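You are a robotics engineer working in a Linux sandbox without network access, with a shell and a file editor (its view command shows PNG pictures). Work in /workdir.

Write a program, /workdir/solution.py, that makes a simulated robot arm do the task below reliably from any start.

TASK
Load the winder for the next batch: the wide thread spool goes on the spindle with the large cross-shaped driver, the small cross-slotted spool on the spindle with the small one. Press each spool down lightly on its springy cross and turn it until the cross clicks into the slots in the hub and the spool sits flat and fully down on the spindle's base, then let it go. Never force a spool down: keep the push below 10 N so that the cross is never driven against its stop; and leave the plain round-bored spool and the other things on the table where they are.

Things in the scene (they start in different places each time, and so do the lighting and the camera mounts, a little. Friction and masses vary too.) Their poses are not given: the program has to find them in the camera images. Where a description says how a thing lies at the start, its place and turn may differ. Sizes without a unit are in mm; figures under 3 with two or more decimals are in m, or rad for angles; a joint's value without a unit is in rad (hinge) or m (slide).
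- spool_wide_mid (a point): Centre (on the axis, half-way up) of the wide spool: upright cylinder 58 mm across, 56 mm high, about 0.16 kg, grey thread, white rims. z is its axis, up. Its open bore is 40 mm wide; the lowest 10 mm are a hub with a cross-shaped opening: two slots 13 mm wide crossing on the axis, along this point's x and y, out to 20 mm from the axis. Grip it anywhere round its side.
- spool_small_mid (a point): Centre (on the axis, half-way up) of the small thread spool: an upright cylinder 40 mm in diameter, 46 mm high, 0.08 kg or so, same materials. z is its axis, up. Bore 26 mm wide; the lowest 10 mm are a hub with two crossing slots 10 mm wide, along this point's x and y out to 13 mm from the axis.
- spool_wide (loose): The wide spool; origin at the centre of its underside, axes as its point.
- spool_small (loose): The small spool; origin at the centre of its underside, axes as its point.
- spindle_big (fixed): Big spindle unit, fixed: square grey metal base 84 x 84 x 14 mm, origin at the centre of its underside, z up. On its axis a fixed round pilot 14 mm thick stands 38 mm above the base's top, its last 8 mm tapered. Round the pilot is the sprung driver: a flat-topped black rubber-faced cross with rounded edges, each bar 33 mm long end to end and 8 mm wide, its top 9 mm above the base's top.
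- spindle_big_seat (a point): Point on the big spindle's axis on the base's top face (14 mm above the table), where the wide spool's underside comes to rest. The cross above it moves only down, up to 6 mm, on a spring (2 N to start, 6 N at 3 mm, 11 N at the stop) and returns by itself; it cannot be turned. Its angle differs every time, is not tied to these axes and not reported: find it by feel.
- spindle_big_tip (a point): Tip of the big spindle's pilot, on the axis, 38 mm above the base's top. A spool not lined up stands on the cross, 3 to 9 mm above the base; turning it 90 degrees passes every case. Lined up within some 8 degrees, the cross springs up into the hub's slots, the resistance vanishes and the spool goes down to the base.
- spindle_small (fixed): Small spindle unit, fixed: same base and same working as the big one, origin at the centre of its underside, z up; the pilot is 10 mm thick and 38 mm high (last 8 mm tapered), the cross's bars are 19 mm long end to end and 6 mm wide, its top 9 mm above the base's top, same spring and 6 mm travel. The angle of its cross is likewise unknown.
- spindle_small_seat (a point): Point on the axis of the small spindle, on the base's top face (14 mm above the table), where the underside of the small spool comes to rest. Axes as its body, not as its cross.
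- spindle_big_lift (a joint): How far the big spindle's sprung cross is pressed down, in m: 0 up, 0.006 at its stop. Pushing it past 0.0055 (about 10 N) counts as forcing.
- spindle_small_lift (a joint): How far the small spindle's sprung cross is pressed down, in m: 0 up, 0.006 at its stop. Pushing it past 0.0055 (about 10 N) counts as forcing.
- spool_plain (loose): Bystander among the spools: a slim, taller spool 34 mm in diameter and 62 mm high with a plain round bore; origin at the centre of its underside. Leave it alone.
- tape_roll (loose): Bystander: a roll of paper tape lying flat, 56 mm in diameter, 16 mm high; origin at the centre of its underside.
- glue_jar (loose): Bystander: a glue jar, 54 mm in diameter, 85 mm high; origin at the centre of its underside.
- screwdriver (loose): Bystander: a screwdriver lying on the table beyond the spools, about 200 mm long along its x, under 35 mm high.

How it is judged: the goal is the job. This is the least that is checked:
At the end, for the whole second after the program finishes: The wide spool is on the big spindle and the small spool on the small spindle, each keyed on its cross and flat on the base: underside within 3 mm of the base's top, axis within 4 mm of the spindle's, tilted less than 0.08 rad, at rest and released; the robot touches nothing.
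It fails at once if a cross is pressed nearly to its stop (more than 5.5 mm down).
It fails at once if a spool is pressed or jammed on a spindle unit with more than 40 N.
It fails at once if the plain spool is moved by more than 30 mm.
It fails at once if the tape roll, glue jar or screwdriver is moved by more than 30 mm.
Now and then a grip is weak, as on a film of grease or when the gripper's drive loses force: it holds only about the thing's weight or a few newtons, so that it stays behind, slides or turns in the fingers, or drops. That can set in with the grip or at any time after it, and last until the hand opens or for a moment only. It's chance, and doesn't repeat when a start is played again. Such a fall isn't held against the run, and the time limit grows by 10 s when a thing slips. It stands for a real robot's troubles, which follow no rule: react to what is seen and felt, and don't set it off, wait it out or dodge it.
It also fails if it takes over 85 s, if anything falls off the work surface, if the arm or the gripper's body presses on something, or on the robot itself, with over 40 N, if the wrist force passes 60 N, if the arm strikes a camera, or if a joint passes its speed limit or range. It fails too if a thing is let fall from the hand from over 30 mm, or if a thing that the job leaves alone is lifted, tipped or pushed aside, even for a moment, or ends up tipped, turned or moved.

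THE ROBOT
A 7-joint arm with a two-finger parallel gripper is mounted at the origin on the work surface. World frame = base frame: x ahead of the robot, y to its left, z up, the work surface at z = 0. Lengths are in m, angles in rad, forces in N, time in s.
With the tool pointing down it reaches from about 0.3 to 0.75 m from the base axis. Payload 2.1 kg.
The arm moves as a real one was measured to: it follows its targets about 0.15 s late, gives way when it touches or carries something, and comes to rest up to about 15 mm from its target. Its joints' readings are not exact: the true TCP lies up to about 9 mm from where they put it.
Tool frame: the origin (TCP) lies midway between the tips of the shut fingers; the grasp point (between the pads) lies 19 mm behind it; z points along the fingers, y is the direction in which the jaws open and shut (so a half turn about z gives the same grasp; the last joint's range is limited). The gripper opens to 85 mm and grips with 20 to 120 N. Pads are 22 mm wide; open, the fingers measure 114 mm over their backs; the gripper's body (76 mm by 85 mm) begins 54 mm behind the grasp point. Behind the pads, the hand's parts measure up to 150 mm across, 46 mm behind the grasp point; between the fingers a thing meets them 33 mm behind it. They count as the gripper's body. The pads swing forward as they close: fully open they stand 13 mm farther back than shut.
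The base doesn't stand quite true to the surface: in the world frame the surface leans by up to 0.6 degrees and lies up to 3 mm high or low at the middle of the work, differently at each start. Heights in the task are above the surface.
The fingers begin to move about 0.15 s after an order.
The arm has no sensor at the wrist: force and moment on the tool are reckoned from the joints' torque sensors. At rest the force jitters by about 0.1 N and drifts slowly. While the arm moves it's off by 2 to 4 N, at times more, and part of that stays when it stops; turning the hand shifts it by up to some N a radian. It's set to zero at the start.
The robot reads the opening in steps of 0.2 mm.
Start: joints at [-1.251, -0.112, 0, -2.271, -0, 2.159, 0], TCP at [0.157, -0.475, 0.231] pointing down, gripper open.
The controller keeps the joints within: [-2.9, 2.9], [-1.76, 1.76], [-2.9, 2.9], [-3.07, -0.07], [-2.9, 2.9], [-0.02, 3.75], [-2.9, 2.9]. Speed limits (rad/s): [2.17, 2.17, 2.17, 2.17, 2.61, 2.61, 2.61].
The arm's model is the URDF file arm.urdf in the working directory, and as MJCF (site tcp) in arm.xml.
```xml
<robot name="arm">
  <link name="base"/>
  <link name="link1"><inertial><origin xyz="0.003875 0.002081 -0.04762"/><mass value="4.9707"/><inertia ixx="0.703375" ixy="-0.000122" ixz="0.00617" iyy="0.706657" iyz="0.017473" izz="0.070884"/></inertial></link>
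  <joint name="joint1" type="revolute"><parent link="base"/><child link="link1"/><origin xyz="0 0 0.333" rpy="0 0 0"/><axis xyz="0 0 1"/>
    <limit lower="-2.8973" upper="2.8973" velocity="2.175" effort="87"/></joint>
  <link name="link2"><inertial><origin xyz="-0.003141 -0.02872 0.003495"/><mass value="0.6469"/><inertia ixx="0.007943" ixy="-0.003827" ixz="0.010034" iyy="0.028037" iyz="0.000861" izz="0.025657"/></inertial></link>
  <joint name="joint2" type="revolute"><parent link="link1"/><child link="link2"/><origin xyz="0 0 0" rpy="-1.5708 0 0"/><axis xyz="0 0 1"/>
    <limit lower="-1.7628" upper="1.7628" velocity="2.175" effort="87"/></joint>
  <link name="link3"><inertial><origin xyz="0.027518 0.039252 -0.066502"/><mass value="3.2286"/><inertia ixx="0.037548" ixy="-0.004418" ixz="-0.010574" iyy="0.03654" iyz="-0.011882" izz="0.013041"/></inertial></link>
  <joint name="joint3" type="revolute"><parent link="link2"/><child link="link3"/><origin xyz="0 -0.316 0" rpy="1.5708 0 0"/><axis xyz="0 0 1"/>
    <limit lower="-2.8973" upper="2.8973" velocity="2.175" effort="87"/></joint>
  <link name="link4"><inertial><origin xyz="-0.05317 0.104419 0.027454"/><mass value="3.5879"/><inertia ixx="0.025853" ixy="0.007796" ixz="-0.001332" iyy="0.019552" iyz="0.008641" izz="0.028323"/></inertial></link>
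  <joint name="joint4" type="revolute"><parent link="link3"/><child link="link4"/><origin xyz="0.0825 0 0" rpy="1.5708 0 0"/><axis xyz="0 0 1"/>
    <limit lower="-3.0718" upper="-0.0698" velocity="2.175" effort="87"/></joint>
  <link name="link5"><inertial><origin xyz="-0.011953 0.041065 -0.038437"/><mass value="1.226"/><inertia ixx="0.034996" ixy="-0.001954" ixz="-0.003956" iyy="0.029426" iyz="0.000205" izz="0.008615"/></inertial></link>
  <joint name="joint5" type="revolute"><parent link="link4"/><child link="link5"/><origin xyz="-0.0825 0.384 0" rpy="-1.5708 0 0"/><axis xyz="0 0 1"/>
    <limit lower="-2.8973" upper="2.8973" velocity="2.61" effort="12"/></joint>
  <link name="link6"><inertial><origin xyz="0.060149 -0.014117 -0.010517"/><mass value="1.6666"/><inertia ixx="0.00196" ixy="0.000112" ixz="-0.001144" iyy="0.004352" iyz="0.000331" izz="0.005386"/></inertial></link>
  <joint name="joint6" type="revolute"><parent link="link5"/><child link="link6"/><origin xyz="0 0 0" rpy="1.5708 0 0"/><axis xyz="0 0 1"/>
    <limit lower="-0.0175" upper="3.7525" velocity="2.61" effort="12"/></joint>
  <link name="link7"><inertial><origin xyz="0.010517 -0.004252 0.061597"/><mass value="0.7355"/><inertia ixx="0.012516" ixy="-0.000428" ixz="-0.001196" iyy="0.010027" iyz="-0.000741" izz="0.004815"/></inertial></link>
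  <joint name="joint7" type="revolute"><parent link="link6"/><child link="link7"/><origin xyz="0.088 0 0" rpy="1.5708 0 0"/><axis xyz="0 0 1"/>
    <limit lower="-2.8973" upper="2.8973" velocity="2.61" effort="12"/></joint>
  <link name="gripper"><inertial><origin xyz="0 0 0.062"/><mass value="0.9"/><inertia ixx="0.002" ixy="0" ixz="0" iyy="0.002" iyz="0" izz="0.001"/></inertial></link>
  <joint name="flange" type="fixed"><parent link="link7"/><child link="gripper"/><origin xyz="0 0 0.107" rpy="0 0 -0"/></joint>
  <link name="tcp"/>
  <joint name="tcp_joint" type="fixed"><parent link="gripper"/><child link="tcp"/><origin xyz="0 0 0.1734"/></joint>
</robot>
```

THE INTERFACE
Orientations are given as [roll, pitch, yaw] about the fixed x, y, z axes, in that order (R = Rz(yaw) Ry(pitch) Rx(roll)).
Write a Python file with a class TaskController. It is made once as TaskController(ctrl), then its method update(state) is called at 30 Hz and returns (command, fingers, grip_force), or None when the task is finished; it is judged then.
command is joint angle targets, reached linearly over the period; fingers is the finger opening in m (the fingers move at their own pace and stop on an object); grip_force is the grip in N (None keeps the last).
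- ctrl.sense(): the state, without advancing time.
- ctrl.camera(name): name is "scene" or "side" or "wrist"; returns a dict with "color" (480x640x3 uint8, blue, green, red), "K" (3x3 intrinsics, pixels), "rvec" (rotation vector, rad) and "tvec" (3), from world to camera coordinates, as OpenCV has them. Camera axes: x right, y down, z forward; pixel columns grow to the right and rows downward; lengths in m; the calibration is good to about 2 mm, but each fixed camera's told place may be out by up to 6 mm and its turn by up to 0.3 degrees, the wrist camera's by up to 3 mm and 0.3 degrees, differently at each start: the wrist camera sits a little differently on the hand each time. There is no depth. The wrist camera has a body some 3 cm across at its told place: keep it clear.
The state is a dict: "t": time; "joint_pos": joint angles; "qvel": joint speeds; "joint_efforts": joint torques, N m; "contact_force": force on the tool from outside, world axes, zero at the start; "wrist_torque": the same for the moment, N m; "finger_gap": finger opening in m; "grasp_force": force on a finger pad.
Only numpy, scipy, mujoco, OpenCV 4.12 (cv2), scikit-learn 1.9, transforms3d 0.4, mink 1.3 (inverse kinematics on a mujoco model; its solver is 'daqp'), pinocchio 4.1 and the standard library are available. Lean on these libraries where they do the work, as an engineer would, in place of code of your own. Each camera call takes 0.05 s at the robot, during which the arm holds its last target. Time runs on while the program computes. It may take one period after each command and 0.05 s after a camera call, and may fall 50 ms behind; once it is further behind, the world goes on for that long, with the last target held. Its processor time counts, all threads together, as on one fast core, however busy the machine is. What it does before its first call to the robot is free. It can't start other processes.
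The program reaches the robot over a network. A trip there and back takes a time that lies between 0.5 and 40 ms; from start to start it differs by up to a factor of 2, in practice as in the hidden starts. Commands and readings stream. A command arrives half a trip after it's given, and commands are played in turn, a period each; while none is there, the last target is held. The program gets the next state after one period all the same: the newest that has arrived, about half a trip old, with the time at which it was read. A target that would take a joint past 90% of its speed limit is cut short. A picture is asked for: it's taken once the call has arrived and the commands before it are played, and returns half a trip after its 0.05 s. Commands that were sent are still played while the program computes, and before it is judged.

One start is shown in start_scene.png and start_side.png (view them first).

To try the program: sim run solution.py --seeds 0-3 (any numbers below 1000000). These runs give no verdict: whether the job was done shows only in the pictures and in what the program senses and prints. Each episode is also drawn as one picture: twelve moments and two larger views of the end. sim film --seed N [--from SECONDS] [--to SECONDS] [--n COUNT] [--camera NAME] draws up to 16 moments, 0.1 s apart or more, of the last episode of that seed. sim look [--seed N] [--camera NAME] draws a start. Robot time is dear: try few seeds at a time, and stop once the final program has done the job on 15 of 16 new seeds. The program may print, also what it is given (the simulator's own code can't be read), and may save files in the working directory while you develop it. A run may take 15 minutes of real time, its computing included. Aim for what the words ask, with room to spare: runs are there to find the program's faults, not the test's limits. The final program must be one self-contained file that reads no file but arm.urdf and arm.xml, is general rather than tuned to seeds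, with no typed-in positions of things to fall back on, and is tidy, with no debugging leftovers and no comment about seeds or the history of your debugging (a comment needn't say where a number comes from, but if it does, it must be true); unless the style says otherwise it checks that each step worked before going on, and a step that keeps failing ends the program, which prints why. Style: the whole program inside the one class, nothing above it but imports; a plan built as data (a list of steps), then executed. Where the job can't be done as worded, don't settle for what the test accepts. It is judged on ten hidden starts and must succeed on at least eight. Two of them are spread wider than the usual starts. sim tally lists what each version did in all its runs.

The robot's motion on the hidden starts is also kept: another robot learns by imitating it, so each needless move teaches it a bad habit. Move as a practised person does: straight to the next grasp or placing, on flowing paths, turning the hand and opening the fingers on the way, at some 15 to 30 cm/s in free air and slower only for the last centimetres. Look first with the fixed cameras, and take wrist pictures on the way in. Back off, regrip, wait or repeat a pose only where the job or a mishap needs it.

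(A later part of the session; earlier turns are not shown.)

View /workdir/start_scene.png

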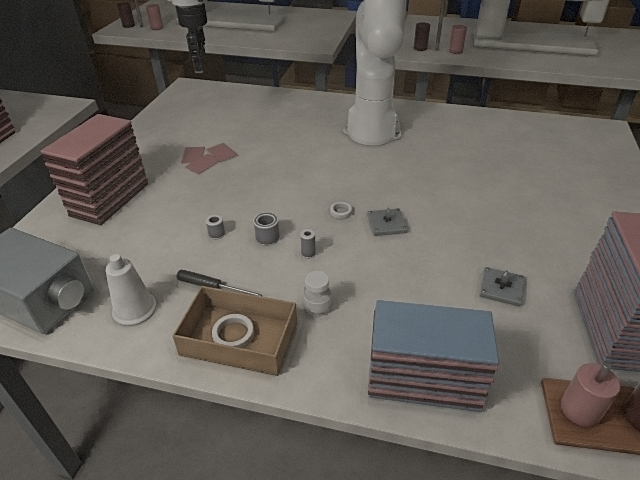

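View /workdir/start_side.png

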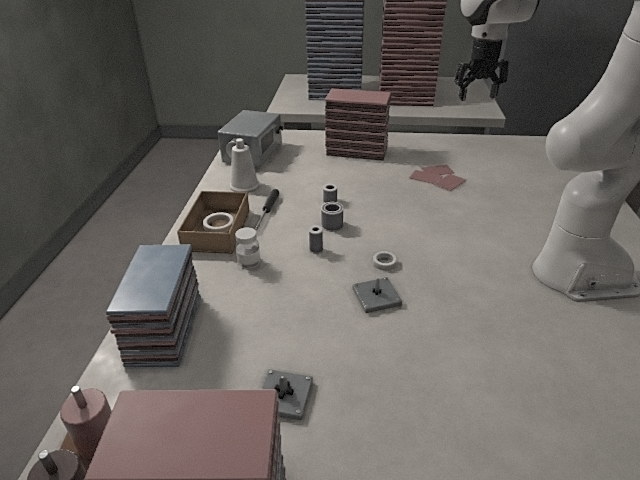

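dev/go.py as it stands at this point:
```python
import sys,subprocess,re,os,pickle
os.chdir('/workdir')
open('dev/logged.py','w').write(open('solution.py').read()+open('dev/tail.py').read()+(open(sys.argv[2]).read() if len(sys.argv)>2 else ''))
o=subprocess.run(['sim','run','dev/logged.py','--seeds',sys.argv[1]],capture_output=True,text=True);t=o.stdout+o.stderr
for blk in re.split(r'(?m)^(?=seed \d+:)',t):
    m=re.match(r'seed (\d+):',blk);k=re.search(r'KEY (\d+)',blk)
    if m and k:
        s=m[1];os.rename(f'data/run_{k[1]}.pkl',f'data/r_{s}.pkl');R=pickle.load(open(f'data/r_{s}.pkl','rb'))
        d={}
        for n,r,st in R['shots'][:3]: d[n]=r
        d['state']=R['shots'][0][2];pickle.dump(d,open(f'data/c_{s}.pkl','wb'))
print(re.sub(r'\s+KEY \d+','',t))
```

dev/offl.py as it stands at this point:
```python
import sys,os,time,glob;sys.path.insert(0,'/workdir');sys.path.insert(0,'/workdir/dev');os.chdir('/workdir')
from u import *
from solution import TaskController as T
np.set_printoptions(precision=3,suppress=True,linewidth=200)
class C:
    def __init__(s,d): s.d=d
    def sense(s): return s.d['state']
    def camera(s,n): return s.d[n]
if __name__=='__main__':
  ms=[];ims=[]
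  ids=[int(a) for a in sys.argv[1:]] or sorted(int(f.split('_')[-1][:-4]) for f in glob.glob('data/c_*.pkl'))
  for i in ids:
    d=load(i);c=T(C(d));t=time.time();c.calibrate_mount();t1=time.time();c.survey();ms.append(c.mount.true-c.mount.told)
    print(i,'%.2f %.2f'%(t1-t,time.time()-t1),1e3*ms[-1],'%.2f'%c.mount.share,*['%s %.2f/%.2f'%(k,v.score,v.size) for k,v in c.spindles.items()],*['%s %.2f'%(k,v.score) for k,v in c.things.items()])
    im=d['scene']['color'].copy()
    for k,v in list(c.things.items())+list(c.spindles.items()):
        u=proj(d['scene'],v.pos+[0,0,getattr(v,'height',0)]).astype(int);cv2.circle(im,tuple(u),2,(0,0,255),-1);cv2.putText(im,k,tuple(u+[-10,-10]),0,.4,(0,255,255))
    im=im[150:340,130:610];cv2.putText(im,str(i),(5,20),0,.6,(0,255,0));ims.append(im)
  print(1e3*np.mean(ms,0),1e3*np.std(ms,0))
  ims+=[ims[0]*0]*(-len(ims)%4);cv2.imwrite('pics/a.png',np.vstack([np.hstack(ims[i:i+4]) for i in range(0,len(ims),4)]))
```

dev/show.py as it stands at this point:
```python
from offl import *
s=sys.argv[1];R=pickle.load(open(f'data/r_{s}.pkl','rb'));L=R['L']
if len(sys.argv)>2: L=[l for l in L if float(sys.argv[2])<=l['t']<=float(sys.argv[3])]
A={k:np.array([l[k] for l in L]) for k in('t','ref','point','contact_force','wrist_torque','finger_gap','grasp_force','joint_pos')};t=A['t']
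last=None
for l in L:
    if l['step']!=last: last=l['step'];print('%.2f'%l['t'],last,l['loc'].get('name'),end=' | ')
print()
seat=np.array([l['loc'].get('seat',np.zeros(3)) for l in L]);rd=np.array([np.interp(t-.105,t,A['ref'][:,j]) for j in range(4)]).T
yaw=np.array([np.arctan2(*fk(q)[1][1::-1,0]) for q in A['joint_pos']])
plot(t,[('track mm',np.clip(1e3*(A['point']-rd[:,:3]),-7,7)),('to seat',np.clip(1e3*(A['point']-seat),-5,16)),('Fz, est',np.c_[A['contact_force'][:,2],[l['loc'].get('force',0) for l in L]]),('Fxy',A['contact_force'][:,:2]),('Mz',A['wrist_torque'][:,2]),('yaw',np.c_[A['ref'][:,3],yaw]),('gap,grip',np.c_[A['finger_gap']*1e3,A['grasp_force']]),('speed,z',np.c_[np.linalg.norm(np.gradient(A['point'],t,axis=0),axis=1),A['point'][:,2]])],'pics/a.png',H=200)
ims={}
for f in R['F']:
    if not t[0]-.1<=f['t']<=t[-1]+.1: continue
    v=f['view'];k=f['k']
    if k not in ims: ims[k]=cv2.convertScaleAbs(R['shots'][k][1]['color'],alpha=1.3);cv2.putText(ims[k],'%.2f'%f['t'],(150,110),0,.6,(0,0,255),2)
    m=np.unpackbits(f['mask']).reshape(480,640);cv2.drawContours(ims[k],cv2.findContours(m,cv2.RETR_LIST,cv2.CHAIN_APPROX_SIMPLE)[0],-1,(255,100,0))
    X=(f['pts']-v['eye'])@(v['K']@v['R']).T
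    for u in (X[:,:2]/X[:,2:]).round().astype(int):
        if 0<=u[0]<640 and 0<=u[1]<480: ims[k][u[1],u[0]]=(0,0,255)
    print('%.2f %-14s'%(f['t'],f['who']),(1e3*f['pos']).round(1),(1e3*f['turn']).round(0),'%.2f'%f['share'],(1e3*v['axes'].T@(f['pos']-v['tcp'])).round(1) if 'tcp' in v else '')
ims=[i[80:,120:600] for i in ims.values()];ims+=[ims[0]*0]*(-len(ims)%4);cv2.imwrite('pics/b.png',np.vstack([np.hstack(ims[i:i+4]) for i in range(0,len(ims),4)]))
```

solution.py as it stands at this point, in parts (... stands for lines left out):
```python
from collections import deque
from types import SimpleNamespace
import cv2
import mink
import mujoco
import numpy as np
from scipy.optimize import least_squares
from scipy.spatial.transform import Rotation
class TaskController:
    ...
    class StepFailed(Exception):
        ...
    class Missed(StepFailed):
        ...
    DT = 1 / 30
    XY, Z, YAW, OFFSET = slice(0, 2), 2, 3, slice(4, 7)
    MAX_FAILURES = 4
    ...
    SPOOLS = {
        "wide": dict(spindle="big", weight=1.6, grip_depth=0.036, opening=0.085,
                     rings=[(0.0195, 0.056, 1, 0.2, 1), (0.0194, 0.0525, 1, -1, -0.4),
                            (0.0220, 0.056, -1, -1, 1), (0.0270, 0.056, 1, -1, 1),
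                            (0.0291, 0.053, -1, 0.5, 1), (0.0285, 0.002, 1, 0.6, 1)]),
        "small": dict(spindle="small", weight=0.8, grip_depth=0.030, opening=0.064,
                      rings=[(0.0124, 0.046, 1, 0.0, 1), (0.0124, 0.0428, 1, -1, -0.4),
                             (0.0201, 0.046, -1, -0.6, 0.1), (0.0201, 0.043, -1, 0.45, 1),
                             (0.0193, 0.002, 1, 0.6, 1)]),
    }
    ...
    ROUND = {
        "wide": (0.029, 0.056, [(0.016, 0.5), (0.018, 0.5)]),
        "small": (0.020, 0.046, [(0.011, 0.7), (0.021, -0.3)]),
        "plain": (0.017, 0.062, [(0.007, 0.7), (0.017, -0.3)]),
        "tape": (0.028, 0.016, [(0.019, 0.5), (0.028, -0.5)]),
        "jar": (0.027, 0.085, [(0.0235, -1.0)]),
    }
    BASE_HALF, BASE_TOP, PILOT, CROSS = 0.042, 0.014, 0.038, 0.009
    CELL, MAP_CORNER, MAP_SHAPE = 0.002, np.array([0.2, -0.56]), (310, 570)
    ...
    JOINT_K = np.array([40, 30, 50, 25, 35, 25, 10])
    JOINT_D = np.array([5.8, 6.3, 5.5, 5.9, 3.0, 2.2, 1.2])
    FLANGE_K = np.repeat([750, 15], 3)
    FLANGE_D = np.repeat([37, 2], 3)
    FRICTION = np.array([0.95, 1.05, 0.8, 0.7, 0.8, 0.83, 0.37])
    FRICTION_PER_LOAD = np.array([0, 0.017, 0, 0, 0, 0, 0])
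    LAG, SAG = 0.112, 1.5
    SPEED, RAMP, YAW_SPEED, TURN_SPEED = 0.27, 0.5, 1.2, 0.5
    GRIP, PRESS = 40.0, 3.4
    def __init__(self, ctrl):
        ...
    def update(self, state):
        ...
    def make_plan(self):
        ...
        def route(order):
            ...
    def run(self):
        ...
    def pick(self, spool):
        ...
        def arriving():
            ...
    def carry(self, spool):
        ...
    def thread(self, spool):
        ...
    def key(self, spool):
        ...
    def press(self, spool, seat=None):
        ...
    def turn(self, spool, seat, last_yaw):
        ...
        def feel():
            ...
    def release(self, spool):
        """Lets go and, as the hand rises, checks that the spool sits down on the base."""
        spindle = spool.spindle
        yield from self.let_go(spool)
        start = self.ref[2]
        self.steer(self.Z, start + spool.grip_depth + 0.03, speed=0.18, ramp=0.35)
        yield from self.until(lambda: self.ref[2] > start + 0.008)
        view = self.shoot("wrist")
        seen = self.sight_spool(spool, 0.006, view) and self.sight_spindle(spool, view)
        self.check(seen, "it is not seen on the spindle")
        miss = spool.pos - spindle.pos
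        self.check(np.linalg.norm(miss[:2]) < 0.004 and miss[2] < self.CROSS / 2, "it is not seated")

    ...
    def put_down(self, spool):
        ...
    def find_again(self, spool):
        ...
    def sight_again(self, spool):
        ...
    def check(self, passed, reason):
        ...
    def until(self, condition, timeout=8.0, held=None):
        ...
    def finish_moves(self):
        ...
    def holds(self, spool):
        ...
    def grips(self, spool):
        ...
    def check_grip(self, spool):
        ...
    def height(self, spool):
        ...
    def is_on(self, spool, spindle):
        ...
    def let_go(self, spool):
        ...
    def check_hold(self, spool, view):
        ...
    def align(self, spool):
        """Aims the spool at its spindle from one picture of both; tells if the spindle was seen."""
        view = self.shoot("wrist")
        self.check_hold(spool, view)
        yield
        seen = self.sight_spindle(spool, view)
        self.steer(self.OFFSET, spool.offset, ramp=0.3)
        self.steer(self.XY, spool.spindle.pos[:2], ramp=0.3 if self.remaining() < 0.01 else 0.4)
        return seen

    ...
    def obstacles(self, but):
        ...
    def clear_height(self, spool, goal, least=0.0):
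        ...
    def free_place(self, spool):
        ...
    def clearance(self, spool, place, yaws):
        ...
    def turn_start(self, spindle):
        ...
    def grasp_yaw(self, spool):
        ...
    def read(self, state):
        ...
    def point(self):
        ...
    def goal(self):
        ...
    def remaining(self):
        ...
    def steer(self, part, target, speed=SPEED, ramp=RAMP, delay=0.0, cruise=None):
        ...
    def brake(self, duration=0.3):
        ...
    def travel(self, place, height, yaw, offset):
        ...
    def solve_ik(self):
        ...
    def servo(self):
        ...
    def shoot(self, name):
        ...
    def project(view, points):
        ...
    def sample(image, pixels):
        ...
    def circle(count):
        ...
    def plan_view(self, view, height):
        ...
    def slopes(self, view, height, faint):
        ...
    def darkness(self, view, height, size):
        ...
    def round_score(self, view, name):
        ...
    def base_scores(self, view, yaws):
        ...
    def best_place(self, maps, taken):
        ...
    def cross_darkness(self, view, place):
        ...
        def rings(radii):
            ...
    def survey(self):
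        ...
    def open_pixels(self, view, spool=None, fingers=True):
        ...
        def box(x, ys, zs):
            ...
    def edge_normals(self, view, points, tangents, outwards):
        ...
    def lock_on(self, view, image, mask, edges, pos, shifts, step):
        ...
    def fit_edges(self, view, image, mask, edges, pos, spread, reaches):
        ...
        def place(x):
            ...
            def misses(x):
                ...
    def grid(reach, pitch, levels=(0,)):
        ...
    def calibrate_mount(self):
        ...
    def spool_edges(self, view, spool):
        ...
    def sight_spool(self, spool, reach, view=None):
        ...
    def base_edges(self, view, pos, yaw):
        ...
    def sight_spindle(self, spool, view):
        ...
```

```bash
cd /workdir; cat > dev/tmp.py <<'E'
from offl import *
pan=[]
for s,t0,t1 in((5,19,25),(6,8.5,14.5),(3,9,15),(2,8,14)):
    L=[l for l in pickle.load(open(f'data/r_{s}.pkl','rb'))['L'] if t0<l['t']<t1];t=np.array([l['t'] for l in L]);T_=np.linspace(0,6,400)
    yaw=np.array([np.arctan2(*fk(l['joint_pos'])[1][1::-1,0]) for l in L]);due=np.interp(t-.112,t,[l['ref'][3] for l in L])
    I=lambda y:np.interp(T_,t-t0,y)
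    pan+=[(f'{s} lag mrad, Mz*30, turn',np.c_[I(1e3*(due-yaw)).clip(-30,60),I([l['wrist_torque'][2]*30 for l in L]),I([10*(l['sub']=='turn') for l in L])]),('h, Fz, grip-35',np.c_[I([1e3*(l['point'][2]-l['loc']['seat'][2]) for l in L]).clip(-2,10),I([l['contact_force'][2] for l in L]),I([l['grasp_force']-35 for l in L]).clip(-3,10)])]
plot(T_,pan,'pics/a.png',H=200)
out=[]
for s,tt in((6,18.5),(6,21.07),(3,13.5),(1,17.5),(5,25.1),(2,11)):
    R=pickle.load(open(f'data/r_{s}.pkl','rb'));f=min([f for f in R['F'] if f['who']=='sight_spindle'],key=lambda f:abs(f['t']-tt));im=R['shots'][f['k']][1]['color'].astype(np.float32)
    g=cv2.GaussianBlur(im,(0,0),.8)+5;ch=300*np.log(g[...,0]/g[...,2]);v=f['view'];X=(f['pts']-v['eye'])@(v['K']@v['R']).T;uv=X[:,:2]/X[:,2:];col=[]
    for x in ((ch-np.median(ch))*5+50,im.mean(2)*1.3):
        o=cv2.cvtColor(cv2.resize(x.clip(0,255).astype(np.uint8)[150:350,210:450],None,fx=2.65,fy=2.65),cv2.COLOR_GRAY2BGR)
        for u in uv: cv2.circle(o,tuple(((u+.5-[210,150])*2.65).astype(int)),1,(0,0,255),-1)
        cv2.putText(o,'%d %.2f'%(s,f['share']),(5,20),0,.7,(0,255,0),2);col.append(o)
    out.append(np.vstack(col))
cv2.imwrite('pics/b.png',np.vstack([np.hstack(out[:3]),np.hstack(out[3:])]))
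R=pickle.load(open(f'data/r_3.pkl','rb'))
for f in R['F']:
    if 19<f['t']<26: print('%.2f'%f['t'],f['who'],f['pos']*1e3,f['turn']*1e3,f['share'],1e3*f['view']['axes'].T@(f['pos']-f['view']['tcp']))
print([(round(l['t'],2),round(l['grasp_force'],1),round(l['finger_gap']*1e3,1)) for l in R['L'] if 20.5<l['t']<23][::2])
E
python dev/tmp.py
```

View /workdir/pics/a.png

View /workdir/pics/b.png

```text
19.89 sight_spool [ 615.606 -207.91     2.983] [-13.32  -14.423   0.   ] 0.9647058823529412 [ -1.282  54.648 118.595]
20.66 sight_spool [ 612.437 -207.884    6.116] [ -9.234 -13.653   0.   ] 0.8117647058823529 [-3.338 -0.306 64.847]
21.92 sight_spool [ 614.985 -208.387   14.079] [-12.07  -10.485  -0.   ] 0.8072289156626506 [ 0.847  0.298 21.588]
22.85 sight_spool [ 616.632 -208.646    0.005] [-12.167 -10.364  -0.   ] 0.9036144578313253 [ 1.527  0.04  24.813]
23.88 sight_spool [ 617.058 -209.864   14.054] [-11.663 -11.448   0.   ] 0.7831325301204819 [-0.137  0.338 15.481]
25.35 sight_spool [480.385  43.074  89.29 ] [-22.162   7.492  -0.   ] 0.7831325301204819 [-0.399  0.809 15.062]
25.38 sight_spindle [449.074  99.222  12.286] [-1.712 -1.361 61.143] 0.96875 [-51.028 -38.408  92.272]
25.68 sight_spool [452.057  93.068  89.273] [-23.675   2.425   0.   ] 0.7951807228915663 [-0.009  0.708 15.308]
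25.72 sight_spindle [449.716 101.052  14.027] [ 0.092 -0.288  3.122] 0.9552238805970149 [-5.815 -5.218 90.557]
[(20.52, 0.0, 64.0), (20.66, 0.0, 64.0), (20.73, 0.0, 64.0), (20.79, 0.0, 64.0), (20.86, 0.0, 64.0), (20.93, 0.0, 64.0), (20.99, 0.0, 64.0), (21.06, 0.0, 64.0), (21.12, 0.0, 64.0), (21.19, 0.0, 64.0), (21.26, 0.0, 64.0), (21.32, 0.0, 64.0), (21.39, 0.0, 55.8), (21.46, 0.0, 45.9), (21.52, 40.2, 38.0), (21.59, 40.1, 37.6), (21.66, 40.0, 37.4), (21.73, 40.1, 37.4), (21.79, 40.1, 37.4), (21.92, 40.1, 37.4), (21.98, 40.1, 37.4), (22.05, 40.1, 37.4), (22.12, 40.1, 37.4), (22.18, 40.1, 37.4), (22.25, 40.1, 37.4), (22.32, 40.1, 37.4), (22.38, 40.1, 37.4), (22.45, 40.1, 37.4), (22.52, 40.1, 37.4), (22.58, 40.6, 37.4), (22.65, 40.6, 37.4), (22.72, 40.6, 37.4), (22.85, 0.0, 55.4), (22.92, 0.0, 63.6), (22.98, 0.0, 64.0)]
```

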